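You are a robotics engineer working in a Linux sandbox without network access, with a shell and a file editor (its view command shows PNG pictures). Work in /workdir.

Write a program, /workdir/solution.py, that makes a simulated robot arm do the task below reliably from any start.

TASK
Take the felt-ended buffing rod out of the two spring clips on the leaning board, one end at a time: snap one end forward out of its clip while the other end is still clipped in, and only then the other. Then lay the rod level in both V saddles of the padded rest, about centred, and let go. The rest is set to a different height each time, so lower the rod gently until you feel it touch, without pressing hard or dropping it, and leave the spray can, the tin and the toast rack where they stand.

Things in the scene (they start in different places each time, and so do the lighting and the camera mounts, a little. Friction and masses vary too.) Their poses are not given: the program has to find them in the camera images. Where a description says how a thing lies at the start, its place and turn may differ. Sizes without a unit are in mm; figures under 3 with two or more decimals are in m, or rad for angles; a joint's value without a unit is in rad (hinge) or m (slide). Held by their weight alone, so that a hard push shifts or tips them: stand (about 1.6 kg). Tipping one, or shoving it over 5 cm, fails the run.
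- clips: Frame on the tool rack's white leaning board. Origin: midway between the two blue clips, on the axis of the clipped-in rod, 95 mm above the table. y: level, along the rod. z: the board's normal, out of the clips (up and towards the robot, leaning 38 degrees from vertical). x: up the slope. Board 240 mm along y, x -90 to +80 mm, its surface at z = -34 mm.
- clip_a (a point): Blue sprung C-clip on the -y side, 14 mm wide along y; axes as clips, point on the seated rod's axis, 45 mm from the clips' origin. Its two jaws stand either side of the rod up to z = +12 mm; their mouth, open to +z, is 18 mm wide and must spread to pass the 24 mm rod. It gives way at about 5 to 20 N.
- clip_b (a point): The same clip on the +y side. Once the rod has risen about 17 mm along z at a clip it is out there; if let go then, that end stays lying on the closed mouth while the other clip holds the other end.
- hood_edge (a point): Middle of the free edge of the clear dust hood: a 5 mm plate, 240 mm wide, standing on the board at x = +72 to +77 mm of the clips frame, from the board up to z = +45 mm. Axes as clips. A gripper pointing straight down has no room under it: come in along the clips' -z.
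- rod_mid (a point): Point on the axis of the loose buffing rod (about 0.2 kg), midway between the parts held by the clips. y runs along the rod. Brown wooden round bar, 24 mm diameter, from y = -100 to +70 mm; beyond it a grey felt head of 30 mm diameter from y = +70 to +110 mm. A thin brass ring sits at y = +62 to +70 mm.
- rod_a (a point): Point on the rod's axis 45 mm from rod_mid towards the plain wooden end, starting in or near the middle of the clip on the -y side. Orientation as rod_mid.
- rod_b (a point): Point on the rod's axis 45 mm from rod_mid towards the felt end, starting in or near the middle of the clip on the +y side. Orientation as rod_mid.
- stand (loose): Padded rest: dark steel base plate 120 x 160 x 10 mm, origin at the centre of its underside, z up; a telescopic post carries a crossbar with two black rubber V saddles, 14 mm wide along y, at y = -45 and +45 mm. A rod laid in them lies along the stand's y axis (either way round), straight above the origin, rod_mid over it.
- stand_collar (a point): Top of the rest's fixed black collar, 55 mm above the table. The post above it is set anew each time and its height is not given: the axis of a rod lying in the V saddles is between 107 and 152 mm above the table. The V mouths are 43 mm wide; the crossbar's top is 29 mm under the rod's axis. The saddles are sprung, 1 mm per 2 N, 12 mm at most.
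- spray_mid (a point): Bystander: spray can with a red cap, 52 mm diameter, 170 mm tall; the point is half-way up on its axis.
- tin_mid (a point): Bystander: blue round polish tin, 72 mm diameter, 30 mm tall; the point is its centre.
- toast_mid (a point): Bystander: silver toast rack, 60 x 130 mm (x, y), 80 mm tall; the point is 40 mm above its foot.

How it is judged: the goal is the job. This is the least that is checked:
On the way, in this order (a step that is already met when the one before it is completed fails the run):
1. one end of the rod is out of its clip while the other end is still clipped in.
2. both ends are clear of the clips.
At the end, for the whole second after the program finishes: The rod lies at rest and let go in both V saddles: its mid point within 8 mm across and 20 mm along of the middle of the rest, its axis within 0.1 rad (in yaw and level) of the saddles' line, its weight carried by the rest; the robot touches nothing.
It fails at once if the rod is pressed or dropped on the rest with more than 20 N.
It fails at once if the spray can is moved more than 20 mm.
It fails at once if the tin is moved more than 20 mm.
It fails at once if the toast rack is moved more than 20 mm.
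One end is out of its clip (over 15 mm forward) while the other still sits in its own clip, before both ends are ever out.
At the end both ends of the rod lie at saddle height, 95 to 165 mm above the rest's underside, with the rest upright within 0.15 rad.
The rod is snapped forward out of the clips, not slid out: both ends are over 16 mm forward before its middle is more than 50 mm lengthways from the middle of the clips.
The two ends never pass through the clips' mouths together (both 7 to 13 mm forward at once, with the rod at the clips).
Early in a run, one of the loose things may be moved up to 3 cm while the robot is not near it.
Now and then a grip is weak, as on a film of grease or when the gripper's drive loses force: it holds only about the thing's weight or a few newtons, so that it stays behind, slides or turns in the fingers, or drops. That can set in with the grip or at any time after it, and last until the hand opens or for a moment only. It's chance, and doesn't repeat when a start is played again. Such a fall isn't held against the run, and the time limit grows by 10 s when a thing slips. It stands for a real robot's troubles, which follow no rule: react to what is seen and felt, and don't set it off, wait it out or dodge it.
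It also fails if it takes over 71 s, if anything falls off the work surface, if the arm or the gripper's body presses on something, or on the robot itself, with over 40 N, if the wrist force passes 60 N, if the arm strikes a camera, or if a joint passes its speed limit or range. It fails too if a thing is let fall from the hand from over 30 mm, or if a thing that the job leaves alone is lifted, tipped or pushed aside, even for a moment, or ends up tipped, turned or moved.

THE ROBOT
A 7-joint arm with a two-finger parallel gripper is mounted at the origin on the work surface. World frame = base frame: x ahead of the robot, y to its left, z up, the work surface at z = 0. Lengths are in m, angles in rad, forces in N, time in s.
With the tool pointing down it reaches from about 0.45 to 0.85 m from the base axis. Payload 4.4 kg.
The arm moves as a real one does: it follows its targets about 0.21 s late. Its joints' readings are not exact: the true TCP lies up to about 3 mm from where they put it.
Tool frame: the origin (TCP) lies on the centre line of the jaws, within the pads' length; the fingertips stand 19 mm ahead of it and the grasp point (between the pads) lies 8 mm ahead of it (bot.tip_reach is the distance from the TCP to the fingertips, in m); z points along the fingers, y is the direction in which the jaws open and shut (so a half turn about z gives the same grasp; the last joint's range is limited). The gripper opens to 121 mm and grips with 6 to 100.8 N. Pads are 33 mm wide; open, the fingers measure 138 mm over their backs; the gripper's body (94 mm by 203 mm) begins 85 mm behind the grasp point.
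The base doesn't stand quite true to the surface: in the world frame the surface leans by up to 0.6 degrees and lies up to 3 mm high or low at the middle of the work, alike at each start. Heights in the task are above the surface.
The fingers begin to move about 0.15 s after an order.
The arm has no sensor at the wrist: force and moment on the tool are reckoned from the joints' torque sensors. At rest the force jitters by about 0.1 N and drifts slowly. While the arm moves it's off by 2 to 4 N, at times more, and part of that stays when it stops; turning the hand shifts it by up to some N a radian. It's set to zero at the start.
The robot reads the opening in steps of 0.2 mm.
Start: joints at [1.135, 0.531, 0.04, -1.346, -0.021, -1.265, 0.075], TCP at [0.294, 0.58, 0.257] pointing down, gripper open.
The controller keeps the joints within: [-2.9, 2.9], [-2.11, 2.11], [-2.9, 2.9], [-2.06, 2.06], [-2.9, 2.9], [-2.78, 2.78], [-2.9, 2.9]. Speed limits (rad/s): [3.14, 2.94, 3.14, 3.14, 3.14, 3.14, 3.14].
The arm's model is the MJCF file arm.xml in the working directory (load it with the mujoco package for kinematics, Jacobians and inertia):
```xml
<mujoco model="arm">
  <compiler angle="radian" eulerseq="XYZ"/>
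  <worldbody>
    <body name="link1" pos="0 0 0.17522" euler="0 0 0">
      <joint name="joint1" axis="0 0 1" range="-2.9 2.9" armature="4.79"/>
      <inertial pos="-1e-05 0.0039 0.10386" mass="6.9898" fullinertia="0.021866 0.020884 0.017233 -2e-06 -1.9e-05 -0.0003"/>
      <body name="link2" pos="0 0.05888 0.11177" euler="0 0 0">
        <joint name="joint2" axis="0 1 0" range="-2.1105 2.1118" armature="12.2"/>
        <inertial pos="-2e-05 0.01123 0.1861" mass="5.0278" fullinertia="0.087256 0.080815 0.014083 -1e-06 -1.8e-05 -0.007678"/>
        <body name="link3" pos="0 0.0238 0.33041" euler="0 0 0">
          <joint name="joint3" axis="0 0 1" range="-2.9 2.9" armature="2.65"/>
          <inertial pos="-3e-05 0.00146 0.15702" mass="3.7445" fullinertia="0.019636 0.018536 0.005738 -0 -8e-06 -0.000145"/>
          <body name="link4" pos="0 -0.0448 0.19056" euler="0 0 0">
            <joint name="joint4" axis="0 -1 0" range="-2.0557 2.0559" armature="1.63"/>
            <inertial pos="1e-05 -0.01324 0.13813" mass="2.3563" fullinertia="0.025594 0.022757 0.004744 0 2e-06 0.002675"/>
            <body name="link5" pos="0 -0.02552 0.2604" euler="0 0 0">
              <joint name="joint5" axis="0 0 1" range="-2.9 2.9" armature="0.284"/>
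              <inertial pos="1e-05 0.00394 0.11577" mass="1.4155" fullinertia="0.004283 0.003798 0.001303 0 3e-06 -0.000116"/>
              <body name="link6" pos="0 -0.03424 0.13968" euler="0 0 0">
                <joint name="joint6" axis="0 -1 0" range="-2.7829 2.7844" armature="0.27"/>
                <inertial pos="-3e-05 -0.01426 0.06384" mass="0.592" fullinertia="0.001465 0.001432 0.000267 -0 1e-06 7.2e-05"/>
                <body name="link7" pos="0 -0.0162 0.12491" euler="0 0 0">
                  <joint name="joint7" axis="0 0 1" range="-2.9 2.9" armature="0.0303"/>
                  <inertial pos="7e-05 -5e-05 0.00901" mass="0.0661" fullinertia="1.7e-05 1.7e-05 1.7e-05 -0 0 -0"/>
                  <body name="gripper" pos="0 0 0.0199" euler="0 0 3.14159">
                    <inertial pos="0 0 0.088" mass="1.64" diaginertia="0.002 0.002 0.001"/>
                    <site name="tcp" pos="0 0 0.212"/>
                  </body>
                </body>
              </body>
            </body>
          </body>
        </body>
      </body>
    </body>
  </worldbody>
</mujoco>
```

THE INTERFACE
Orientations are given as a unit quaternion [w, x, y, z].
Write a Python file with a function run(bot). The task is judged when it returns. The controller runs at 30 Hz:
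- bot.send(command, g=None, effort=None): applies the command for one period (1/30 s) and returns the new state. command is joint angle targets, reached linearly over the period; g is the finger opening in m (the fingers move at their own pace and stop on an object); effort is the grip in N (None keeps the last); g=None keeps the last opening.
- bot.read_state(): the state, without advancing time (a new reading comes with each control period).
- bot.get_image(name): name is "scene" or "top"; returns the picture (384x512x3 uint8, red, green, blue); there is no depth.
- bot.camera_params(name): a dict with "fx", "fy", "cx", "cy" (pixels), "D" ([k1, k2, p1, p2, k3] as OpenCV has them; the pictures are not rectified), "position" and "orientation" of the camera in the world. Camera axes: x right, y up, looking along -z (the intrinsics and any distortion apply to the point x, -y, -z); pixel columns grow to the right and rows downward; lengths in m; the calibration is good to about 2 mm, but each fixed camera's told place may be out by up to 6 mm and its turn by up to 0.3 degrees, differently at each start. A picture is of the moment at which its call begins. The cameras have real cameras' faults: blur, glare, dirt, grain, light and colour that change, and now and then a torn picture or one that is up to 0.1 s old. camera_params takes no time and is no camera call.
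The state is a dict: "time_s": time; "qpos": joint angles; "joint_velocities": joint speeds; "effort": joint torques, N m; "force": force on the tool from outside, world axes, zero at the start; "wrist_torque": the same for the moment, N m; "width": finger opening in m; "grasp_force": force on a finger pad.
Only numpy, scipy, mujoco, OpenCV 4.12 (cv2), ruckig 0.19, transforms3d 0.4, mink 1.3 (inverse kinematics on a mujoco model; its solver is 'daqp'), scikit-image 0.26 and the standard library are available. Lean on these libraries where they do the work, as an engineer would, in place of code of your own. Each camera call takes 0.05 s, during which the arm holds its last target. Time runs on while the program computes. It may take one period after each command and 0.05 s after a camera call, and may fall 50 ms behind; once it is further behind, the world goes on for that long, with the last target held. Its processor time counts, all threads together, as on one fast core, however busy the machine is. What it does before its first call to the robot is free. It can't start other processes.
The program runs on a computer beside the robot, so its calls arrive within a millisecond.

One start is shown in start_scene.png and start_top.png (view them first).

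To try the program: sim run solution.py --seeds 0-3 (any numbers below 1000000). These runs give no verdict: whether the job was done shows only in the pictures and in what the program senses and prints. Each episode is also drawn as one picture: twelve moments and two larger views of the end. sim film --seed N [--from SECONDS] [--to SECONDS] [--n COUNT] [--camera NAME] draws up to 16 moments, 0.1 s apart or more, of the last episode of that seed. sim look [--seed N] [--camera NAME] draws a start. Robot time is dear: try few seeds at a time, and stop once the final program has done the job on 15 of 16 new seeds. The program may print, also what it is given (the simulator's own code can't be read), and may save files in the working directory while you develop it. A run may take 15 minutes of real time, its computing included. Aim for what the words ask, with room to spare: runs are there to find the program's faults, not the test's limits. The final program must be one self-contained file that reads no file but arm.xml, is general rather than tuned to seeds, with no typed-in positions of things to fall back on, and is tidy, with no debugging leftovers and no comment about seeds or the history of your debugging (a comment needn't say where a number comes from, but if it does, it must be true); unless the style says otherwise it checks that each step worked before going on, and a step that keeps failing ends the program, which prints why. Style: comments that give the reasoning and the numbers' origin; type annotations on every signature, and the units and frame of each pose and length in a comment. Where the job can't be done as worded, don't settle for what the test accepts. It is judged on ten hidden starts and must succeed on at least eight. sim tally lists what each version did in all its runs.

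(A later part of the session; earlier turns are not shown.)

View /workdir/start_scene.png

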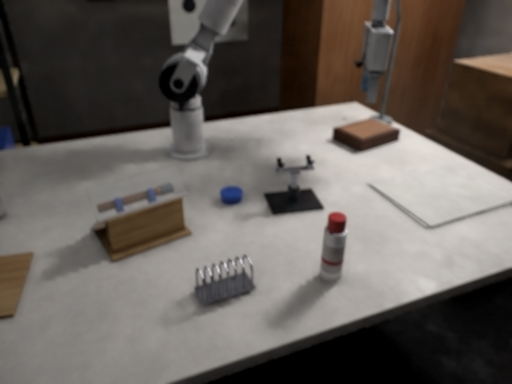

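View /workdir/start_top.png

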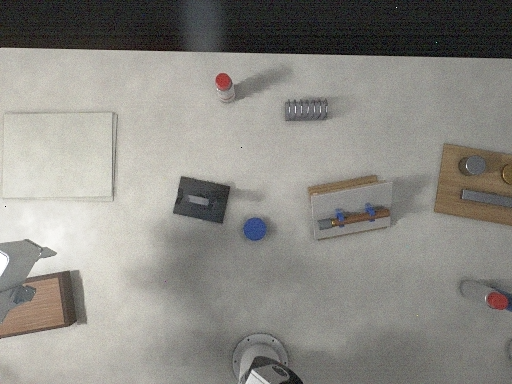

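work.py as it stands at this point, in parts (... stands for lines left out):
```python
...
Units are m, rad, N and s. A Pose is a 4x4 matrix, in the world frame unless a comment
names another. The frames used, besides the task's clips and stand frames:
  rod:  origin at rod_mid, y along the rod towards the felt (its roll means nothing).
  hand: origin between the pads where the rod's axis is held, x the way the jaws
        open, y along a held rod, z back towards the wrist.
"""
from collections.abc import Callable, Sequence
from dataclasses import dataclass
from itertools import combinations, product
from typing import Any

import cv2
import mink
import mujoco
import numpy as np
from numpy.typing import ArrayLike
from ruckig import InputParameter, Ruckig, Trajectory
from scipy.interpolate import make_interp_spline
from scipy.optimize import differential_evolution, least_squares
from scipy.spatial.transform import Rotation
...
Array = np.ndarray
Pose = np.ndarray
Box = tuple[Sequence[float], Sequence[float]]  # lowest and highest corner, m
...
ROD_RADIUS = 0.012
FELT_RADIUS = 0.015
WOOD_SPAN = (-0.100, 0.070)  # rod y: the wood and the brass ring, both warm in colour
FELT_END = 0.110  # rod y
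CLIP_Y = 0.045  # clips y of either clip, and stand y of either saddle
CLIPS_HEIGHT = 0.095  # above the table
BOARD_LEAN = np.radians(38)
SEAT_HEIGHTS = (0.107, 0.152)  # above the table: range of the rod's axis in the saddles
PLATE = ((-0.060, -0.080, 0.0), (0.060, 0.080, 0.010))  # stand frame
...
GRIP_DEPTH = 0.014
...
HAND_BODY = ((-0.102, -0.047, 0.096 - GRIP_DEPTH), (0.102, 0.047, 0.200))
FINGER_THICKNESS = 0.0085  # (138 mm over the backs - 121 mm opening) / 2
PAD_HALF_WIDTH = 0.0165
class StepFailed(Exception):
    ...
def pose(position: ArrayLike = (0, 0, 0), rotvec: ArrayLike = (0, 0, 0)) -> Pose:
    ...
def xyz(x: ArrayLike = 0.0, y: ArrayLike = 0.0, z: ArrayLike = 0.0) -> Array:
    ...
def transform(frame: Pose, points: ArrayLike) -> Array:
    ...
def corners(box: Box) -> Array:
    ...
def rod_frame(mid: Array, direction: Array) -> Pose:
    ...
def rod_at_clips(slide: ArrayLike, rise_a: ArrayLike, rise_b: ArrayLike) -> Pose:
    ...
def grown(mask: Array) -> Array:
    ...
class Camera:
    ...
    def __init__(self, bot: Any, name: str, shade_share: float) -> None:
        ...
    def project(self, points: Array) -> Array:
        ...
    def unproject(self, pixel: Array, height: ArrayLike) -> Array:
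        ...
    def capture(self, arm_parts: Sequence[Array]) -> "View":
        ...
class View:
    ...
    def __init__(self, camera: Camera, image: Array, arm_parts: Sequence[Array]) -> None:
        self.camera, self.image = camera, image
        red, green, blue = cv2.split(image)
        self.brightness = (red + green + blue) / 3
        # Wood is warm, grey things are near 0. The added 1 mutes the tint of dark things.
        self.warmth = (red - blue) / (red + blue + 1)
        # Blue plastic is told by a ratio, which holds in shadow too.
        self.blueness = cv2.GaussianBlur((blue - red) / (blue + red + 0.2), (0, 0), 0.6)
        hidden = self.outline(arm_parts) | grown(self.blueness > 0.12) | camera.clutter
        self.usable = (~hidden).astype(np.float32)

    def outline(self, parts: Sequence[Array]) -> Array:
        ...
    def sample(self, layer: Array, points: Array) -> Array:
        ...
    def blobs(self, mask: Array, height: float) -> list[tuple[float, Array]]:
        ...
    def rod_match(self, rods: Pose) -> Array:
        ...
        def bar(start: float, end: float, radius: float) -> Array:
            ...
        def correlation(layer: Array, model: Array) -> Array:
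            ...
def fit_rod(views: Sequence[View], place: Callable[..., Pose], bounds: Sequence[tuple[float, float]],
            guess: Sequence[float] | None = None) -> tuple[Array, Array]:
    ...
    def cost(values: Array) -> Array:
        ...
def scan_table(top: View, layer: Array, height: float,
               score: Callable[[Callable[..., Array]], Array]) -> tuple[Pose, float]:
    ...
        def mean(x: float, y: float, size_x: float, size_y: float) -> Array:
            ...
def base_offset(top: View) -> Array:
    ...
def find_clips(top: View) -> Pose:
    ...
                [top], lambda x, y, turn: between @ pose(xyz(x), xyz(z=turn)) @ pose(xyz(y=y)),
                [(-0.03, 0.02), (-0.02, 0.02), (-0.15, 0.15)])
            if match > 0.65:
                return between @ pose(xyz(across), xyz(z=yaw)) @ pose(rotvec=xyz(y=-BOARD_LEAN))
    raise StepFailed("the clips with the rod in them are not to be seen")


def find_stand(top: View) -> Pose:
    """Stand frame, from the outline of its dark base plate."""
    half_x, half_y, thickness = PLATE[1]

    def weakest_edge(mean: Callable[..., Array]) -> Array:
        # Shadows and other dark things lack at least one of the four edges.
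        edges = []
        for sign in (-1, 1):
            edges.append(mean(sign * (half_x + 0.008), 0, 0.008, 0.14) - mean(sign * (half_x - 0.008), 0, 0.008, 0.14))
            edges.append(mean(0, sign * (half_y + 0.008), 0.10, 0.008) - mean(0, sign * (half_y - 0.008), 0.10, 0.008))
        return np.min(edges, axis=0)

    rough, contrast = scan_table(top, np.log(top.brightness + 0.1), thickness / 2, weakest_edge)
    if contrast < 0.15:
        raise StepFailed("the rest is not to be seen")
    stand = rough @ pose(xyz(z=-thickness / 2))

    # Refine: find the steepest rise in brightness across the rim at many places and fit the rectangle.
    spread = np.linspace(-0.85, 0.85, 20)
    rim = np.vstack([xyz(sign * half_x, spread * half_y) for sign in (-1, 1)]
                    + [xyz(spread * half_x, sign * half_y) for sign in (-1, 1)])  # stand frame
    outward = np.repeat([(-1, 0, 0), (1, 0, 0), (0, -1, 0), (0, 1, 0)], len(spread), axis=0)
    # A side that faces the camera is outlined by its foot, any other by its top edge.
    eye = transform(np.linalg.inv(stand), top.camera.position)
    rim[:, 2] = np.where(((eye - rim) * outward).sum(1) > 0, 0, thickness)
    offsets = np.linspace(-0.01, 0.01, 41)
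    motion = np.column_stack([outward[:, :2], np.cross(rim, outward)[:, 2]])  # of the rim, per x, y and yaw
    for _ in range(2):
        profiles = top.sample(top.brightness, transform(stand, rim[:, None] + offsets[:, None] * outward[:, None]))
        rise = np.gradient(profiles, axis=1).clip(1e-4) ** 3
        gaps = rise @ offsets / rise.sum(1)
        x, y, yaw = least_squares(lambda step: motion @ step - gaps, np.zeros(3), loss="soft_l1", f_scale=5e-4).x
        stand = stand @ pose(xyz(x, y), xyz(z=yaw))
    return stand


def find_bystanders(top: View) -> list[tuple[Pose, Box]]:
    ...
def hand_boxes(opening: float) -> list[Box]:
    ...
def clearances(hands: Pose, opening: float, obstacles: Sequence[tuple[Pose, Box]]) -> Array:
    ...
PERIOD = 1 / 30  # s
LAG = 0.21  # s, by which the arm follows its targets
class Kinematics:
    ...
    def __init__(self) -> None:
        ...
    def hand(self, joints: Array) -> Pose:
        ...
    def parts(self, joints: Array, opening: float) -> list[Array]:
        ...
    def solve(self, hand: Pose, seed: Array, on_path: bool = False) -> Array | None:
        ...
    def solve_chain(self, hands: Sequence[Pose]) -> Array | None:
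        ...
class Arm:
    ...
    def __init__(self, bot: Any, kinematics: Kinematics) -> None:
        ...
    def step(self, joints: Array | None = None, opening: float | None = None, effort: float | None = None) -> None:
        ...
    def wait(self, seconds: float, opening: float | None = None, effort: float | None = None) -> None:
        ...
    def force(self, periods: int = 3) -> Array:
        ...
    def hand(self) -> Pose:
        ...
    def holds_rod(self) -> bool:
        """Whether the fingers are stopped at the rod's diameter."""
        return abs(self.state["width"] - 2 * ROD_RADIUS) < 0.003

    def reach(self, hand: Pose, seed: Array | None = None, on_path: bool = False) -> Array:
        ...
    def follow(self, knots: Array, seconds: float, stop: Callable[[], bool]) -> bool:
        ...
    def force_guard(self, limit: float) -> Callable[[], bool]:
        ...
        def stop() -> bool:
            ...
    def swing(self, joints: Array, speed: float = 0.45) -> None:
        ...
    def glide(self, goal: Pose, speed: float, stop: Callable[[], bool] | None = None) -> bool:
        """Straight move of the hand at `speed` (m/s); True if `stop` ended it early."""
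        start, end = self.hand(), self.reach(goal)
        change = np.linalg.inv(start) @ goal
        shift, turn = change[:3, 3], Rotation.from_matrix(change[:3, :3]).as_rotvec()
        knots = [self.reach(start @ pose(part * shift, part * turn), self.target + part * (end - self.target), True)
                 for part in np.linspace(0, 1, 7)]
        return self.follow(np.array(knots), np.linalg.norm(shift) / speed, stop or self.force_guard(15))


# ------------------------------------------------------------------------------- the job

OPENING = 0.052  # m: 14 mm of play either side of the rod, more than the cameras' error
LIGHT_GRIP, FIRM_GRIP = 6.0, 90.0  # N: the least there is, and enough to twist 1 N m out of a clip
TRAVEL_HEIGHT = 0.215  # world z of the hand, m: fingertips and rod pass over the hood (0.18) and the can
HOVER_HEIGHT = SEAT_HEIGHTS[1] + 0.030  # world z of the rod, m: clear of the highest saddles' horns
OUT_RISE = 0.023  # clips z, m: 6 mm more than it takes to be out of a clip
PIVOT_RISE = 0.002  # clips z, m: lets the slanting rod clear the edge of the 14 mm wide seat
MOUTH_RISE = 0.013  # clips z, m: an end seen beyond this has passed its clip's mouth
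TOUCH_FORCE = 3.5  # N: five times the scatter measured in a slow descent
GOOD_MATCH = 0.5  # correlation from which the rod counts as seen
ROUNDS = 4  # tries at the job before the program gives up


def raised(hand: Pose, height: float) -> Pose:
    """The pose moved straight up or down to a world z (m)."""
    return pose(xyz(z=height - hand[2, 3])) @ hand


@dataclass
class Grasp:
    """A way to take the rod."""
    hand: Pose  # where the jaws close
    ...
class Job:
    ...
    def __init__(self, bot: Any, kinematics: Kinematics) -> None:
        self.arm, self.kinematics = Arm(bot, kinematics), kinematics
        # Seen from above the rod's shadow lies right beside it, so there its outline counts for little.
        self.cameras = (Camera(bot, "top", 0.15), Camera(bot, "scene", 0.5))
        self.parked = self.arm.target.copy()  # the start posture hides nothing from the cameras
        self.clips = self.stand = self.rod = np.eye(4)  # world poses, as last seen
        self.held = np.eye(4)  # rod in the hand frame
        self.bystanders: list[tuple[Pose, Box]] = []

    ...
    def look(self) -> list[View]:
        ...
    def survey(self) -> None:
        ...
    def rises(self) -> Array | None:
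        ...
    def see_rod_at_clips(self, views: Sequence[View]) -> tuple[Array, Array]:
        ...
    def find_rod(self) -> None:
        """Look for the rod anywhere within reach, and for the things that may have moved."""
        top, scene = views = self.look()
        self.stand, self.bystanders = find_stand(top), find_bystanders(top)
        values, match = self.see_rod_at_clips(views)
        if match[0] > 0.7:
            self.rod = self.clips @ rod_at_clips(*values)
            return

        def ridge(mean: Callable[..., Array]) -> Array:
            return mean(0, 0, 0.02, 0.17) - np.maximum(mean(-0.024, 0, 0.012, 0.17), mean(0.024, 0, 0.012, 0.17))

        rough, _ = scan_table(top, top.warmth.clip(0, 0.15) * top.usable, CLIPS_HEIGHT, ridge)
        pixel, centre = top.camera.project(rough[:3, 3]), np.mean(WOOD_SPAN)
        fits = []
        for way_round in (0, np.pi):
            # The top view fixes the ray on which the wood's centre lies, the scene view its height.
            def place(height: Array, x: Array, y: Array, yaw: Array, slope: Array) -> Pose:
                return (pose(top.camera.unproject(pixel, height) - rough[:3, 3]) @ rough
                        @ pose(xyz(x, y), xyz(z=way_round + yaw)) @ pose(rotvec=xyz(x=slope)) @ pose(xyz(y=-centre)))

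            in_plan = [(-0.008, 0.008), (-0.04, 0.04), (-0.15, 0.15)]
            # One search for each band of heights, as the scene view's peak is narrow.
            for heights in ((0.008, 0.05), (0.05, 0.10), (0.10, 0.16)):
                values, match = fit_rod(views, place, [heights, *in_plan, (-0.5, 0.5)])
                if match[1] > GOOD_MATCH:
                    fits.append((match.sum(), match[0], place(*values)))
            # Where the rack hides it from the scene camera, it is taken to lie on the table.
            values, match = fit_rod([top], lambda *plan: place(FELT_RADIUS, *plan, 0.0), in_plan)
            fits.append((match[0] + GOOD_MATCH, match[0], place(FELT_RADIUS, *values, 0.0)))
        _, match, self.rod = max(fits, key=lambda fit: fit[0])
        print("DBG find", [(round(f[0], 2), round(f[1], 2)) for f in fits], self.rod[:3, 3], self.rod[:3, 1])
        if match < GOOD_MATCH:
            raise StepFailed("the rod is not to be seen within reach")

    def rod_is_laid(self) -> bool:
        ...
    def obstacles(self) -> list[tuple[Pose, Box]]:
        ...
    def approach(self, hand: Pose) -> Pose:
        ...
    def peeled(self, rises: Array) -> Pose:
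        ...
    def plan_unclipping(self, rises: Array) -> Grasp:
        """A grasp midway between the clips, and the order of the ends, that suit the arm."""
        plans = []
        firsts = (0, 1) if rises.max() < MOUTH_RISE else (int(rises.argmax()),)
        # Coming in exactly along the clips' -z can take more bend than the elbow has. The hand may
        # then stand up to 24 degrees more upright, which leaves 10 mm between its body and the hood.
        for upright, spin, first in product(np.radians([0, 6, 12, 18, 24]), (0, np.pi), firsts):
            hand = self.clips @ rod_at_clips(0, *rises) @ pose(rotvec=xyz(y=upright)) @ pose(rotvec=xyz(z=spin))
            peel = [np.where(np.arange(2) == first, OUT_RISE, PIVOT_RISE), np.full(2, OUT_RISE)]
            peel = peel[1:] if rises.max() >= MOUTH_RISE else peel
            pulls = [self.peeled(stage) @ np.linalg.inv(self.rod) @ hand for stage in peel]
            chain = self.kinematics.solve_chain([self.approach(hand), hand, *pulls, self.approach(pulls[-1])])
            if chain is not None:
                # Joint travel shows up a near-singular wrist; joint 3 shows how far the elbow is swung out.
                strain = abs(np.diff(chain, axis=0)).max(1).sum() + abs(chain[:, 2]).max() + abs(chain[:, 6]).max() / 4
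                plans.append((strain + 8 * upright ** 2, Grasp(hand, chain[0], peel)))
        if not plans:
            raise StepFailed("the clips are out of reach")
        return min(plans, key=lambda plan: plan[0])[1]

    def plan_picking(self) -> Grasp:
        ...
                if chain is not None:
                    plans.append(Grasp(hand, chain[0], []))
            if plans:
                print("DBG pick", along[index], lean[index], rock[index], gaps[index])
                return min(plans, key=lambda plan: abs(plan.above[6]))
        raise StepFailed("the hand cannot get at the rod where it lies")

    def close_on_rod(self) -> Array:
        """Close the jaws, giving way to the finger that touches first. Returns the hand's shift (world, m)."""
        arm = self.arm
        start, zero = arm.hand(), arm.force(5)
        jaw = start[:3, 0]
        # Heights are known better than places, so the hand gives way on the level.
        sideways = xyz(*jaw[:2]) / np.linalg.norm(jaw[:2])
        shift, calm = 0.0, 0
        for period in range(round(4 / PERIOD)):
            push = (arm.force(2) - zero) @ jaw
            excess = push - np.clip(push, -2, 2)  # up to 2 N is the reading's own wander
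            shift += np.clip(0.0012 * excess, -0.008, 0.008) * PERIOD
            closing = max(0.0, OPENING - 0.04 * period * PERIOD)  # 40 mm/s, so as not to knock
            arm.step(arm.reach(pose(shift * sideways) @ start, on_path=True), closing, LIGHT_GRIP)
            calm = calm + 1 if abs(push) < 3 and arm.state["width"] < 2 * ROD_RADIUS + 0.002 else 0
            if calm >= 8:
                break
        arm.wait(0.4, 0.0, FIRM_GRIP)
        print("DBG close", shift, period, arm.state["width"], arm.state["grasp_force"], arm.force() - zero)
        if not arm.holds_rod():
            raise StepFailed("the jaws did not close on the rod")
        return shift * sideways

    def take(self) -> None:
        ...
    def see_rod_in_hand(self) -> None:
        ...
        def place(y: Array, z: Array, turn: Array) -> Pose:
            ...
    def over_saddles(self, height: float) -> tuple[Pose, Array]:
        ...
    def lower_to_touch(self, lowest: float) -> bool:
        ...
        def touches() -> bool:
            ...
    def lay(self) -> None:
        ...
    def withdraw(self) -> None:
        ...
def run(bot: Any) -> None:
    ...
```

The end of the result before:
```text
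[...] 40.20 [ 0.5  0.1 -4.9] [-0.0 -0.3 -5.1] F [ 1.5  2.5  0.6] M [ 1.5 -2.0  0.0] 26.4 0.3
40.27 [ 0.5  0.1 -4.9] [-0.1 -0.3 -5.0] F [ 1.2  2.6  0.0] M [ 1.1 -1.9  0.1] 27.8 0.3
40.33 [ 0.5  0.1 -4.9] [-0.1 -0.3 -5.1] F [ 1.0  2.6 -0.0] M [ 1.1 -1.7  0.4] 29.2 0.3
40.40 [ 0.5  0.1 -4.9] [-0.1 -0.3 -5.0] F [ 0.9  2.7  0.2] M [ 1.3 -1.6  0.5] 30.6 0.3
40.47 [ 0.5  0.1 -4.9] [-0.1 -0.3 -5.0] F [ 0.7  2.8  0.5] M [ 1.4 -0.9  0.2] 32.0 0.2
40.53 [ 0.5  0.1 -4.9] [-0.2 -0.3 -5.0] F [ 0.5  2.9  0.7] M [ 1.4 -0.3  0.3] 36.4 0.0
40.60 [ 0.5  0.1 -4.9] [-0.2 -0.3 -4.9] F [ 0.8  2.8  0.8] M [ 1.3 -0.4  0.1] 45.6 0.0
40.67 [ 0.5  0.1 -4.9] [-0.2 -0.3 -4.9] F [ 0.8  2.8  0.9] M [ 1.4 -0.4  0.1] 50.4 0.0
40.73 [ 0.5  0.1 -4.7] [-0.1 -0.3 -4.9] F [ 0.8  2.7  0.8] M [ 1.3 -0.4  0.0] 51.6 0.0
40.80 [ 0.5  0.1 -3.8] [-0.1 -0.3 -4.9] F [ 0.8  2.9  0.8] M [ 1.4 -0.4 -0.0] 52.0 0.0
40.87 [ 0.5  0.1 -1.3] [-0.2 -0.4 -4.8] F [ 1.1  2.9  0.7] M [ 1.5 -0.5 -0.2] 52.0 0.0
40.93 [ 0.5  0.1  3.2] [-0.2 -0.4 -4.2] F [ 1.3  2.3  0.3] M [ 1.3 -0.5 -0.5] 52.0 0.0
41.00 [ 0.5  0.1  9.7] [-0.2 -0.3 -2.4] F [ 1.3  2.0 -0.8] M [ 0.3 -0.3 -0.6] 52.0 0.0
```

```bash
cd /workdir; sim film --seed 0 --from 6 --to 13 --n 8 --camera scene; python - <<'E'
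import pickle,cv2,numpy as np
O=[]
for n,cs in(('494086',[(335,150),(335,150),(200,140)]),('476554',[(165,190),(165,190),(345,130)])):
    d=pickle.load(open(f'data/run_{n}.pkl','rb'));S=[i for i in d['I'] if i[0]=='scene']
    for k,c in zip((-5,-4,-2),cs):
        I=np.mean([s[2] for s in S[3*k:3*k+3]],0).astype('u1')[c[1]-70:c[1]+70,c[0]-70:c[0]+70,::-1];O.append(cv2.resize(I,None,fx=4,fy=4,interpolation=cv2.INTER_CUBIC))
cv2.imwrite('pics/z.png',np.vstack([np.hstack(O[:3]),np.hstack(O[3:])]))
E
ls -t pics | head -3
```

View /workdir/pics/z.png

```text
picture: /workdir/pics/part_0_0.png
z.png
part_0_0.png
film_11_1.png
```

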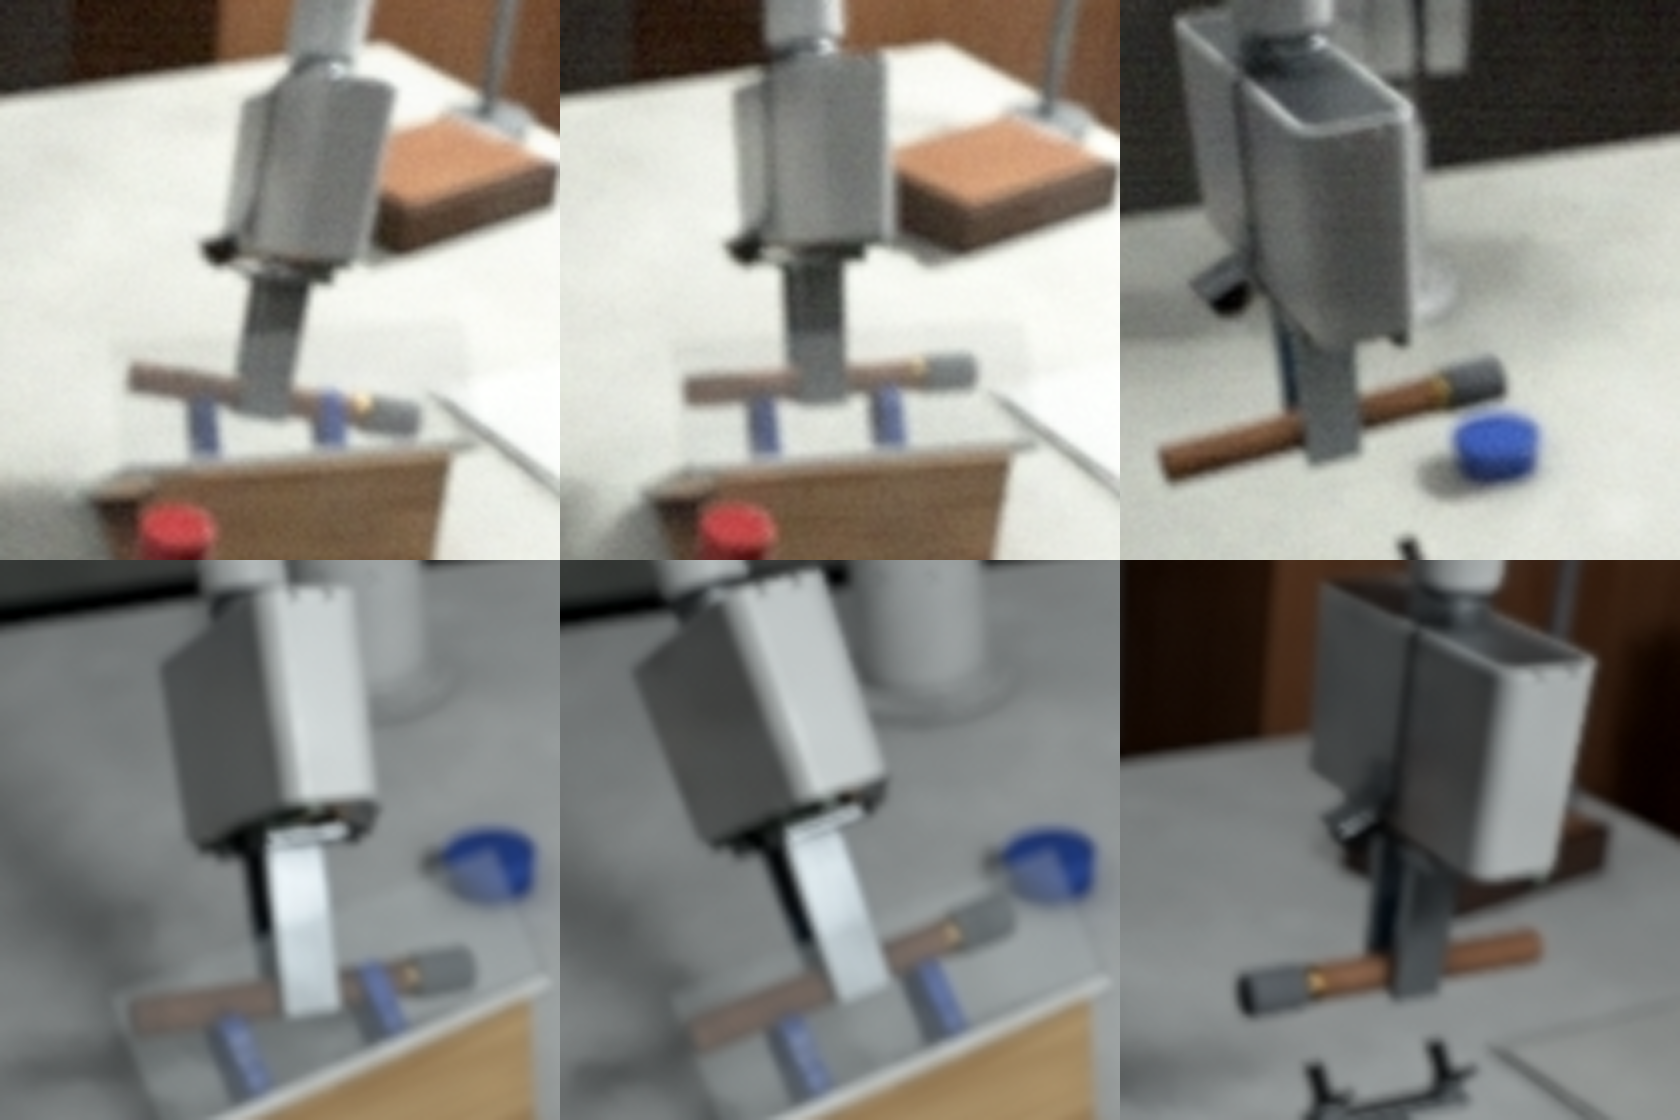

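```bash
cd /workdir; python - <<'E'
s=open('work.py').read()
def rep(a,b):
    global s
    assert s.count(a)==1,(s.count(a),a)
    s=s.replace(a,b)
rep('''HOVER_HEIGHT = SEAT_HEIGHTS[1] + 0.030  # world z of the rod, m: clear of the highest saddles' horns
OUT_RISE = 0.023  # clips z, m: 6 mm more than it takes to be out of a clip''',
'''HOVER_HEIGHT = SEAT_HEIGHTS[1] + 0.018  # world z of the rod, m: short of any touch, errors included
OUT_RISE = 0.022  # clips z, m: 5 mm more than it takes to be out of a clip''')
rep('''MOUTH_RISE = 0.013  # clips z, m: an end seen beyond this has passed its clip's mouth
TOUCH_FORCE = 3.5  # N: five times the scatter measured in a slow descent''',
'''MOUTH_RISE = 0.013  # clips z, m: an end beyond this has passed its clip's mouth
CLEAR_RISE = 0.017  # clips z, m: an end beyond this is out of its clip
TOUCH_FORCE = 3.5  # N: the reading wanders by about 1 N either way in a slow descent''')
rep('''        """Whether the fingers are stopped at the rod's diameter."""
        return abs(self.state["width"] - 2 * ROD_RADIUS) < 0.003''',
'''        """Whether the fingers are stopped at about the diameter of the wood or the felt."""
        return 2 * ROD_RADIUS - 0.006 < self.state["width"] < 2 * FELT_RADIUS + 0.002''')
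rep('''        self.bystanders: list''','''        self.carrying = False  # True while the rod has nothing but the hand to hold it up
        self.bystanders: list''')
rep("peel = peel[1:] if rises.max() >= MOUTH_RISE else peel","peel = peel[1:] if rises.min() >= MOUTH_RISE else peel  # both ends already lie on the mouths")
a=s.index("    def close_on_rod")
s=s[:a]+'''    def close_on_rod(self) -> None:
        """Close the jaws, the hand giving way to the finger that touches first."""
        arm = self.arm
        start, zero = arm.hand(), arm.force(5)
        shift, calm = 0.0, 0  # hand x, m; periods for which both fingers have borne evenly
        for period in range(round(3 / PERIOD)):
            push = (arm.force(2) - zero) @ start[:3, 0]
            excess = push - np.clip(push, -1.5, 1.5)  # less than that may be the reading's own wander
            # 1 mm/s per N settles within a second against the arm's stiffness of about 4 N per mm.
            shift += np.clip(0.001 * excess, -0.010, 0.010) * PERIOD
            closing = max(0.0, OPENING - 0.035 * period * PERIOD)  # 35 mm/s, so as not to knock
            arm.step(arm.reach(start @ pose(xyz(shift)), on_path=True), closing, LIGHT_GRIP)
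            calm = calm + 1 if abs(push) < 3 and arm.state["width"] < 2 * ROD_RADIUS + 0.002 else 0
            if calm >= 8:
                break
        arm.wait(0.3, 0.0, FIRM_GRIP)
        print("DBG close", shift, period, arm.state["width"], arm.state["grasp_force"], arm.force() - zero)
        if not arm.holds_rod():
            raise StepFailed("the jaws did not close on the rod")

    def learn_from_grasp(self) -> None:
        """Shift all that was seen so that the clipped rod, which cannot yield, lies midway between the pads."""
        hand = self.kinematics.hand(self.arm.state["qpos"])
        jaw = hand[:3, 0]
        level = xyz(*jaw[:2])  # heights are known better than places, so the error is taken as level
        error = level * ((hand - self.rod)[:3, 3] @ jaw) / (level @ jaw)
        print("DBG felt", error)
        self.clips, self.stand, self.rod = pose(error) @ np.array([self.clips, self.stand, self.rod])
        for camera in self.cameras:
            camera.position += error

    def take(self) -> None:
        """Grasp the rod, snap it out of the clips if it is in them, and lift it to travel height."""
        arm, rises = self.arm, self.rises()
        grasp = self.plan_picking() if rises is None else self.plan_unclipping(rises)
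        print("DBG grasp", arm.state["time_s"], rises, np.degrees(np.arccos(grasp.hand[2, 2])), grasp.above, grasp.peel)
        arm.step(opening=OPENING)
        arm.swing(grasp.above)
        arm.glide(grasp.hand @ pose(xyz(z=0.04)), 0.15)
        if rises is None:
            # The fingertips may meet the table, or what else the rod lies on, in the last 12 mm.
            arm.glide(grasp.hand @ pose(xyz(z=0.012)), 0.05)
            if arm.feel_towards(grasp.hand):
                arm.glide(pose(xyz(z=0.003)) @ arm.hand(), 0.02, arm.force_guard(45))
        else:
            arm.glide(grasp.hand, 0.05)
        arm.wait(2 * LAG)
        self.close_on_rod()
        if rises is not None and rises.max() < MOUTH_RISE:
            self.learn_from_grasp()
        self.held = np.linalg.inv(arm.hand()) @ self.rod
        self.held[0, 3] = 0  # the jaws centre the rod

        # Each stage turns the rod about one end, so only the other end passes a clip's mouth.
        for stage in grasp.peel:
            # 45 N is over twice what a clip takes, and under the 60 N the wrist may bear.
            arm.glide(self.peeled(stage) @ np.linalg.inv(self.held), 0.008, arm.force_guard(45))
            arm.wait(2 * LAG)
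            seen, match = self.see_rod_at_clips(self.look())
            print("DBG peel", arm.state["time_s"], stage, seen, match, arm.state["width"], arm.state["grasp_force"])
            stayed = match.max() > GOOD_MATCH and seen[1:][stage == OUT_RISE].min() < CLEAR_RISE
            if stayed or not arm.holds_rod():
                raise StepFailed("the rod slipped in the fingers and stayed at its clip")
        self.carrying = True
        arm.glide(self.approach(arm.hand()), 0.12)
        arm.wait(LAG)
        if not arm.holds_rod():
            raise StepFailed("the rod slipped out of the hand as it was lifted")

    # -- laying it down

    def update_stand(self) -> None:
        """Look for the rest again, as it may have been moved by up to 3 cm since the last look."""
        top = self.look()[0]
        try:
            self.stand = find_stand(top, self.stand)
        except StepFailed:
            # The arm can hide the rest only from close by, and then nobody has moved it.
            if np.linalg.norm((self.arm.hand() - self.stand)[:2, 3]) > 0.3:
                raise

    def seat_in_hand(self) -> Array:
        """The held rod's middle (hand y and z, m) and its turn about hand x (rad)."""
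        return np.array([*self.held[1:3, 3], np.arctan2(self.held[2, 1], self.held[1, 1])])

    def rod_has_shifted(self) -> bool:
        """Whether the rod has slid or turned between the pads; if so, note how it sits now."""
        hand, expected = self.arm.hand(), self.seat_in_hand()

        def place(y: ArrayLike, z: ArrayLike, turn: ArrayLike) -> Pose:
            return hand @ pose(xyz(0, y, z), xyz(x=turn))

        views = self.look()
        if not self.arm.holds_rod():
            raise StepFailed("the rod slipped out of the hand")
        fits = [fit_rod(views, place, list(zip(expected - leeway, expected + leeway)), expected)
                for leeway in ((0.02, 0.015, 0.15), (0.05, 0.03, 0.7), (0.08, 0.08, 1.6))]
        seen, match = max(fits, key=lambda fit: (fit[1].clip(0) ** 2).sum())
        print("DBG inhand", self.arm.state["time_s"], expected, seen - expected, match)
        # Differences under 8 mm along, 10 mm in depth and 0.05 rad may be the cameras' own error.
        shifted = match.max() > GOOD_MATCH and (abs(seen - expected) > (0.008, 0.010, 0.05)).any()
        if shifted:
            self.held = np.linalg.inv(hand) @ place(*seen)
        return bool(shifted)

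    def over_saddles(self, height: float) -> tuple[Pose, Array]:
        """Hand pose and joint angles that hold the rod level and centred over the rest at a world z (m)."""
        y, z, turn = self.seat_in_hand()
        roll = 0 if abs(turn) < np.pi / 2 else np.pi  # keeps the hand above the rod
        hand_on_rod = pose(rotvec=xyz(y=roll)) @ np.linalg.inv(pose(xyz(0, y, z), xyz(x=turn)))
        # The fingers have 21 mm of play between the saddles. A rod held too far from its middle for
        # that is laid off centre, to be taken up by the middle in the next round.
        hand_on_rod[1, 3] = np.clip(hand_on_rod[1, 3], -0.013, 0.013)
        options = []
        for way_round in (0, np.pi):
            hand = self.stand @ pose(xyz(z=height), xyz(z=way_round)) @ hand_on_rod
            chain = self.kinematics.solve_chain([hand, raised(hand, LOWEST_HEIGHT)])
            if chain is not None:
                options.append((hand, chain[0]))
        if not options:
            raise StepFailed("the rest is out of reach")
        return min(options, key=lambda option: abs(option[1] - self.arm.target).max())

    def lay(self) -> None:
        """Carry the rod to the rest and lower it into the saddles by feel."""
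        arm = self.arm
        old = self.stand  # DBG
        self.update_stand()
        print("DBG stand", arm.state["time_s"], (self.stand - old)[:3, 3], (self.stand - old)[:3, 1])
        arm.swing(self.over_saddles(TRAVEL_HEIGHT)[1], 0.25)
        arm.wait(2 * LAG)
        if self.rod_has_shifted():
            arm.glide(self.over_saddles(TRAVEL_HEIGHT)[0], 0.06)
        arm.glide(self.over_saddles(HOVER_HEIGHT)[0], 0.06)
        arm.wait(LAG)
        if not arm.feel_towards(raised(arm.hand(), LOWEST_HEIGHT)):
            raise StepFailed("the rod did not meet the saddles")
        print("DBG touch", arm.state["time_s"], arm.hand()[:3, 3])
        if self.rod_has_shifted():
            raise StepFailed("the rod shifted in the fingers as it was lowered")
        self.carrying = False

    def withdraw(self) -> None:
        """Open the hand slowly, so the rod settles without a jolt, and go back to the parked posture."""
        arm = self.arm
        arm.wait(0.3, effort=LIGHT_GRIP)  # a light grip lets the rod swivel down into both saddles
        for opening in arm.state["width"] + np.linspace(0, 0.010, 15):
            arm.step(opening=min(opening, OPENING))
        arm.wait(0.35, OPENING)
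        self.carrying = False
        arm.glide(self.approach(arm.hand()), 0.15, arm.force_guard(45))
        arm.swing(self.parked)
        arm.wait(LAG)

    # -- the whole

    def attempt(self) -> bool:
        """One round of the job; True if the rod is then seen lying in the saddles."""
        try:
            if not self.carrying:
                self.take()
            self.lay()
        except StepFailed as failure:
            print(f"At {self.arm.state['time_s']:.1f} s: {failure}.")
            if self.carrying and self.arm.holds_rod():
                # Never open the hand in the air: go back up, to lay the rod in the next round.
                self.arm.glide(raised(self.arm.hand(), TRAVEL_HEIGHT), 0.08, self.arm.force_guard(45))
                return False
        self.withdraw()
        insist(self.find_rod)
        return self.rod_is_laid()


def insist(look: Callable[[], None]) -> None:
    """Try a looking step up to three times, as any one picture may be spoilt."""
    for tries_left in (2, 1, 0):
        try:
            return look()
        except StepFailed:
            if not tries_left:
                raise


def run(bot: Any) -> None:
    """Do the job, and print how it ended."""
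    job = Job(bot, Kinematics())
    try:
        insist(job.survey)
        if not any(job.attempt() for _ in range(ROUNDS)):
            raise StepFailed(f"the rod is not lying in the saddles after {ROUNDS} rounds")
        print("Done: the rod lies in the saddles.")
    except StepFailed as failure:
        print(f"Gave up: {failure}.")
'''
rep('''OUT_RISE = 0.022''','''LOWEST_HEIGHT = SEAT_HEIGHTS[0] - 0.020  # world z of the hand, m: past any touch, errors included
OUT_RISE = 0.022''')
rep('''stop or self.force_guard(15))
''','''stop or self.force_guard(15))

    def feel_towards(self, goal: Pose) -> bool:
        """Creep down towards `goal` until something bears the hand up; True if it did."""
        begun, had_rod = len(self.forces), self.holds_rod()
        zero = self.force(5)[2]

        def touches() -> bool:
            nonlocal zero
            if had_rod and not self.holds_rod():
                raise StepFailed("the rod slipped out of the hand as it was lowered")
            lift = self.force()[2] - zero
            # The reading's offset wanders, so while nothing is felt zero is its median 2 to 0.5 s ago.
            if lift < TOUCH_FORCE / 2 and len(self.forces) > begun + 15:
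                zero = np.median(self.forces[max(begun - 5, len(self.forces) - 60):-15], axis=0)[2]
            return lift > TOUCH_FORCE

        # At 10 mm/s the arm's lag adds at most 2 mm, or 8 N on two saddles of 2 N per mm.
        while self.glide(goal, 0.010, touches):
            self.step(np.array(self.state["qpos"]))  # takes back what the target has run ahead
            self.wait(1.5 * LAG)
            print("DBG lift", self.force(5)[2] - zero)
            if self.force(5)[2] - zero > TOUCH_FORCE:  # a true touch is still there at rest
                return True
        return False
''')
rep('''def find_stand(top: View) -> Pose:
    """Stand frame, from the outline of its dark base plate."""''','''def find_stand(top: View, last: Pose | None = None) -> Pose:
    """Stand frame, from the outline of its dark base plate; within 6 cm of `last` if that is given."""''')
rep("    if contrast < 0.15:","    if contrast < 0.15 or (last is not None and np.linalg.norm((rough - last)[:2, 3]) > 0.06):")
rep('''        self.stand, self.bystanders = find_stand(top), find_bystanders(top)''','''        with suppress(StepFailed):  # a fallen rod may hide an edge of the plate
            self.stand = find_stand(top, self.stand)
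        self.bystanders = find_bystanders(top)''')
rep('''        top = self.look()[0]
        try:
            self.stand = find_stand(top, self.stand)
        except StepFailed:
            # The arm can hide the rest only from close by, and then nobody has moved it.
            if np.linalg.norm((self.arm.hand() - self.stand)[:2, 3]) > 0.3:
                raise
''','''        top = self.look()[0]
        try:
            self.stand = find_stand(top, self.stand)
        except StepFailed:
            # If the arm itself is in the way, the pose from the last clear look stands.
            if not (top.arm & top.outline([transform(self.stand, corners(PLATE))])).any():
                raise
''')
rep("        self.update_stand()","        insist(self.update_stand)")
rep("        hidden = self.outline(arm_parts) |","        self.arm = self.outline(arm_parts)\n        hidden = self.arm |")
rep("from dataclasses","from contextlib import suppress\nfrom dataclasses")
open('work.py','w').write(s)
E
cat work.py hook.py > dev.py; sim run dev.py --seeds 2-7
```

View /workdir/pics/part_0_0.png

```text
seed 2: ran (30.22 s, 2.15 s of it while the program computed)
  peaks (forces smoothed over 0.04 s; joint_speed as a share of its limit): {'wrist_N': 15.25, 'joint_speed': 0.31}
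  printed:
    DBG survey [0.4573 0.2979 0.095 ] [ 0.4768 -0.1125  0.    ] 0.0016057422074656235 [ 0.0023 -0.002 ] 0.8681282242365871
    DBG grasp 0.0 [ 0. -0.] 19.999999999999975 [ 1.0731  0.2969 -0.2322 -1.9631 -0.3506 -0.7442 -0.2735] [array([0.022, 0.002]), array([0.022, 0.022])]
    DBG close 1.922586479517241e-06 35 0.023 89.99356795102358 [ 0.494  -1.1385  0.0171]
    DBG felt [ 0.0005 -0.0001  0.    ]
    DBG peel 8.65 [0.022 0.002] [-0.0003  0.0207 -0.0005] [0.8813 0.823 ] 0.023 89.99682599678636
    DBG peel 11.2 [0.022 0.022] [-0.0008  0.0222  0.022 ] [0.8846 0.8283] 0.023 89.99497599899769
    DBG stand 13.1 [0.0149 0.0103 0.    ] [ 0.0038 -0.0011  0.    ]
    DBG inhand 16.2417 [ 0.0016 -0.0002  0.    ] [ 0.0011 -0.0008 -0.0003] [0.0872 0.8558]
    DBG lift 5.952239573875202
    DBG touch 22.4667 [ 0.4921 -0.104   0.1353]
    DBG inhand 22.4667 [ 0.0016 -0.0002  0.    ] [ 0.0012 -0.0023 -0.0039] [0.0897 0.8525]
    DBG find [(1.7, 0.83), (1.25, 0.75), (1.52, 0.79), (1.25, 0.75)] [ 0.491  -0.1039  0.1337] [0.263  0.9648 0.0034]
    DBG laid [-0.0005 -0.0018  0.1337] [-0.0015  1.      0.0034]
    Done: the rod lies in the saddles.
    data/run_487977.pkl
seed 3: ran (31.62 s, 2.05 s of it while the program computed)
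  peaks (forces smoothed over 0.04 s; joint_speed as a share of its limit): {'wrist_N': 16.81, 'joint_speed': 0.38}
  printed:
    DBG survey [ 0.5578 -0.2491  0.095 ] [0.5667 0.17   0.    ] -0.004082773561147941 [0.0043 0.0018] 0.8693206897837222
    DBG grasp 0.0 [0. 0.] 25.999999999999996 [-0.6209  0.2527  0.0936 -1.9386  0.408  -0.6113  0.6669] [array([0.002, 0.022]), array([0.022, 0.022])]
    DBG close -3.4130210044801946e-05 35 0.023 90.00014215707779 [-2.8724  0.009   4.5267]
    DBG felt [ 0.0009  0.0001 -0.    ]
    DBG peel 9.8917 [0.002 0.022] [-0.0055  0.0024  0.0223] [0.8929 0.7972] 0.023 90.00428158789873
    DBG peel 12.4417 [0.022 0.022] [-0.0032  0.0223  0.0221] [0.8896 0.8067] 0.023 90.0002683326602
    DBG stand 14.3417 [ 0.0209 -0.0082  0.    ] [ 0.0011 -0.0002  0.    ]
    DBG inhand 17.5 [ 0.0041 -0.0004  3.1416] [ 0.0004 -0.002   0.0061] [0.7765 0.8797]
    DBG lift 5.396953412727051
    DBG touch 23.825 [0.5895 0.166  0.1346]
    DBG inhand 23.825 [ 0.0041 -0.0004  3.1416] [-0.0002 -0.002   0.0128] [0.7614 0.8214]
    DBG find [(1.57, 0.73), (1.17, 0.67), (1.49, 0.72), (1.16, 0.66)] [0.588  0.1625 0.1329] [ 0.2063  0.9785 -0.0012]
    DBG laid [-0.0006  0.0001  0.1329] [ 0.005   1.     -0.0012]
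    Done: the rod lies in the saddles.
    data/run_501005.pkl
seed 4: ran (43.43 s, 2.47 s of it while the program computed)
  peaks (forces smoothed over 0.04 s; joint_speed as a share of its limit): {'wrist_N': 15.57, 'joint_speed': 0.31}
  printed:
    DBG survey [0.5092 0.2181 0.095 ] [ 0.4794 -0.2181  0.    ] 0.005186331149384884 [-0.0011 -0.0073] 0.8826192146973908
    DBG grasp 0.0 [-0. -0.] 19.999999999999975 [ 0.8849  0.2828 -0.2511 -1.981  -0.3104 -0.6786 -0.488 ] [array([0.022, 0.002]), array([0.022, 0.022])]
    DBG close 0.00022487560311262907 39 0.0238 12.516479641199112 [ 3.2796 -1.4727  0.4738]
    DBG felt [ 0.0012 -0.0003  0.    ]
    DBG peel 8.95 [0.022 0.002] [0.0047 0.001  0.0005] [0.8241 0.8072] 0.0246 12.515292226526071
    At 8.9 s: the rod slipped in the fingers and stayed at its clip.
    DBG laid [-0.0764  0.4442  0.0951] [0.0094 1.     0.0009]
    DBG grasp 13.3 [0.0001 0.0002] 20.000089219383334 [ 0.8788  0.2825 -0.247  -1.9807 -0.3107 -0.6775 -0.4905] [array([0.022, 0.002]), array([0.022, 0.022])]
    DBG close 0.0 35 0.023 89.98049419373274 [ 0.5835 -0.8825  0.293 ]
    DBG felt [ 0.0002 -0.      0.    ]
    DBG peel 22.1417 [0.022 0.002] [0.0063 0.0207 0.0003] [0.8797 0.8067] 0.023 89.9770176038146
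    DBG peel 24.7 [0.022 0.022] [0.0057 0.0221 0.0218] [0.877  0.8555] 0.023 89.98071268200874
    DBG stand 26.65 [0.     0.0003 0.    ] [ 0.0012 -0.0003  0.    ]
    DBG inhand 29.9667 [ 0.0055 -0.0001  0.    ] [ 0.0028 -0.0002  0.0119] [0.5541 0.8791]
    DBG lift 5.615816091877752
    DBG touch 35.45 [ 0.498  -0.2326  0.1426]
    DBG inhand 35.45 [ 0.0055 -0.0001  0.    ] [ 0.0009 -0.002   0.0022] [0.5804 0.8543]
    DBG find [(1.67, 0.81), (1.23, 0.73), (1.5, 0.77), (1.22, 0.72)] [ 0.4989 -0.2269  0.1382] [0.2017 0.9794 0.0075]
    DBG laid [0.0004 0.0004 0.1382] [0.0005 1.     0.0075]
    Done: the rod lies in the saddles.
    data/run_477606.pkl
seed 5: ran (31.27 s, 2.13 s of it while the program computed)
  peaks (forces smoothed over 0.04 s; joint_speed as a share of its limit): {'wrist_N': 17.9, 'joint_speed': 0.38}
  printed:
    DBG survey [ 0.5025 -0.2375  0.095 ] [0.5659 0.2121 0.    ] -0.0008659541739878729 [-0.0001  0.0011] 0.8983833657922033
    DBG grasp 0.0 [ 0. -0.] 19.999999999999975 [-0.4045  0.2093 -0.0823 -1.9856  0.249  -0.637   1.0045] [array([0.002, 0.022]), array([0.022, 0.022])]
    DBG close -0.0035925465941224633 74 0.023 90.00268774107099 [2.9295 1.2269 2.1341]
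    DBG felt [ 0.0041 -0.0004 -0.    ]
    DBG peel 11.1 [0.002 0.022] [-0.0004  0.0012  0.0223] [0.8743 0.8276] 0.023 90.01405689865351
    DBG peel 13.6583 [0.022 0.022] [-0.0003  0.0221  0.0224] [0.869  0.8772] 0.023 89.99776057898998
    DBG stand 15.5583 [-0.026   0.0114  0.    ] [-0.002   0.0006  0.    ]
    DBG inhand 18.8917 [ 0.0009 -0.0014  3.1416] [-0.     -0.0006 -0.0075] [0.7308 0.8919]
    DBG lift 5.488646855057263
    DBG touch 23.2583 [0.5444 0.2241 0.1553]
    DBG inhand 23.2583 [ 0.0009 -0.0014  3.1416] [-0.0005 -0.0022  0.0018] [0.7664 0.8322]
    DBG find [(1.64, 0.79), (1.19, 0.69), (1.48, 0.75), (1.19, 0.69)] [0.5446 0.2225 0.1538] [0.2804 0.9599 0.0005]
    DBG laid [ 0.0008 -0.0002  0.1538] [0.0087 1.     0.0005]
    Done: the rod lies in the saddles.
    data/run_486518.pkl
seed 6: ran (30.02 s, 2.02 s of it while the program computed)
  peaks (forces smoothed over 0.04 s; joint_speed as a share of its limit): {'wrist_N': 15.61, 'joint_speed': 0.31}
  printed:
    DBG survey [0.5313 0.2311 0.095 ] [ 0.5655 -0.1865 -0.    ] -0.003866899803453414 [-0.0035  0.0023] 0.8116149116467877
    DBG grasp 0.0 [-0. -0.] 20.00000000000001 [ 0.7996  0.2878 -0.2056 -1.9598 -0.2538 -0.6334 -0.7409] [array([0.022, 0.002]), array([0.022, 0.022])]
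    DBG close 0.00406704040740534 63 0.023 90.00246986746788 [-1.0149  5.6869  7.9205]
    DBG felt [ 0.0036 -0.0001  0.    ]
    DBG peel 9.8167 [0.022 0.002] [-0.0059  0.0209 -0.0003] [0.8726 0.7333] 0.023 90.0042974576354
    DBG peel 12.3667 [0.022 0.022] [-0.0052  0.0226  0.0224] [0.8948 0.7676] 0.023 89.99586883932352
    DBG stand 14.2667 [ 0.0236 -0.0023  0.    ] [ 0.0024 -0.0002  0.    ]
    DBG inhand 17.4583 [-0.0039 -0.0012 -0.    ] [ 0.003   0.001  -0.0117] [0.0448 0.8802]
    DBG lift 4.059552121936473
    DBG touch 22.1 [ 0.5932 -0.1851  0.152 ]
    DBG inhand 22.1 [-0.0039 -0.0012 -0.    ] [ 0.0033 -0.0005 -0.011 ] [0.0464 0.8492]
    DBG find [(1.71, 0.84), (1.27, 0.77), (1.56, 0.81), (1.27, 0.77)] [ 0.5918 -0.1871  0.1511] [0.1014 0.9948 0.0032]
    DBG laid [-0.0011  0.0017  0.1511] [0.0001 1.     0.0032]
    Done: the rod lies in the saddles.
    data/run_513682.pkl
seed 7: ran (51.25 s, 2.75 s of it while the program computed)
  peaks (forces smoothed over 0.04 s; joint_speed as a share of its limit): {'wrist_N': 15.54, 'joint_speed': 0.24}
  printed:
    DBG survey [ 0.5251 -0.1962  0.095 ] [0.5544 0.2331 0.    ] -0.0032611418077287202 [ 0.0043 -0.0025] 0.9037534314743201
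    DBG grasp 0.0 [0. 0.] 19.999999999999975 [-0.2202  0.22   -0.1517 -1.9856  0.1986 -0.6069  1.1913] [array([0.002, 0.022]), array([0.022, 0.022])]
    DBG close -0.00589479800251497 71 0.023 89.99721955507994 [-1.423  -0.091   8.0416]
    DBG felt [ 0.0043 -0.0006 -0.    ]
    DBG peel 11.0083 [0.002 0.022] [-0.0036  0.0014  0.0216] [0.8879 0.8719] 0.023 90.00282593071461
    DBG peel 13.5083 [0.022 0.022] [-0.0022  0.021   0.0219] [0.8632 0.8798] 0.023 89.99472219496965
    DBG stand 15.4583 [-0.014  -0.0072  0.    ] [0.0011 0.0002 0.    ]
    DBG inhand 18.6083 [ 0.0033 -0.0015  3.1416] [ 0.0061  0.021  -0.3388] [0.7766 0.5488]
    DBG lift 6.077337271863647
    DBG touch 22.5833 [0.5445 0.2276 0.1456]
    DBG inhand 22.5833 [0.0094 0.0195 2.8028] [-0.0038 -0.0234  0.3388] [0.7659 0.6142]
    At 22.6 s: the rod shifted in the fingers as it was lowered.
    DBG stand 24.4583 [0. 0. 0.] [0. 0. 0.]
    DBG inhand 26.1583 [ 0.0055 -0.0039  3.1416] [ 0.006   0.0241 -0.3321] [0.7415 0.6442]
    DBG lift 5.380255960494522
    DBG touch 30.1083 [0.5441 0.2296 0.1449]
    DBG inhand 30.1083 [0.0115 0.0201 2.8095] [-0.0078 -0.025   0.3038] [0.7756 0.5909]
    At 30.1 s: the rod shifted in the fingers as it was lowered.
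    DBG stand 31.9917 [0. 0. 0.] [0. 0. 0.]
    DBG inhand 33.7417 [ 0.0037 -0.0049  3.1134] [-0.0014  0.0072 -0.0586] [0.7738 0.5451]
    DBG lift 4.556610993703927
    DBG touch 40.5333 [0.5446 0.2275 0.1333]
    DBG inhand 40.5333 [0.0023 0.0023 3.0548] [-0.     -0.0051  0.0579] [0.7729 0.5082]
    At 40.5 s: the rod shifted in the fingers as it was lowered.
    DBG stand 42.525 [-0.0068  0.0046  0.    ] [-0.1421 -0.0385  0.    ]
    DBG inhand 44.1417 [ 0.0022 -0.0028  3.1126] [ 0.0081  0.0169 -0.2171] [0.7559 0.6715]
    DBG lift 4.906995620675028
    DBG touch 48.0417 [0.5362 0.2364 0.1509]
    DBG inhand 48.0417 [0.0104 0.0141 2.8956] [ 0.0051  0.0086 -0.1249] [0.7084 0.5615]
    At 48.0 s: the rod shifted in the fingers as it was lowered.
    Gave up: the rod is not lying in the saddles after 4 rounds.
    data/run_473370.pkl
seed 2 drawn, picture: /workdir/pics/film_17_2.png
seed 3 drawn, picture: /workdir/pics/film_17_3.png
seed 4 drawn, picture: /workdir/pics/film_17_4.png
seed 5 drawn, picture: /workdir/pics/film_17_5.png
seed 6 drawn, picture: /workdir/pics/film_17_6.png
seed 7 drawn, picture: /workdir/pics/film_17_7.png
6 run
```

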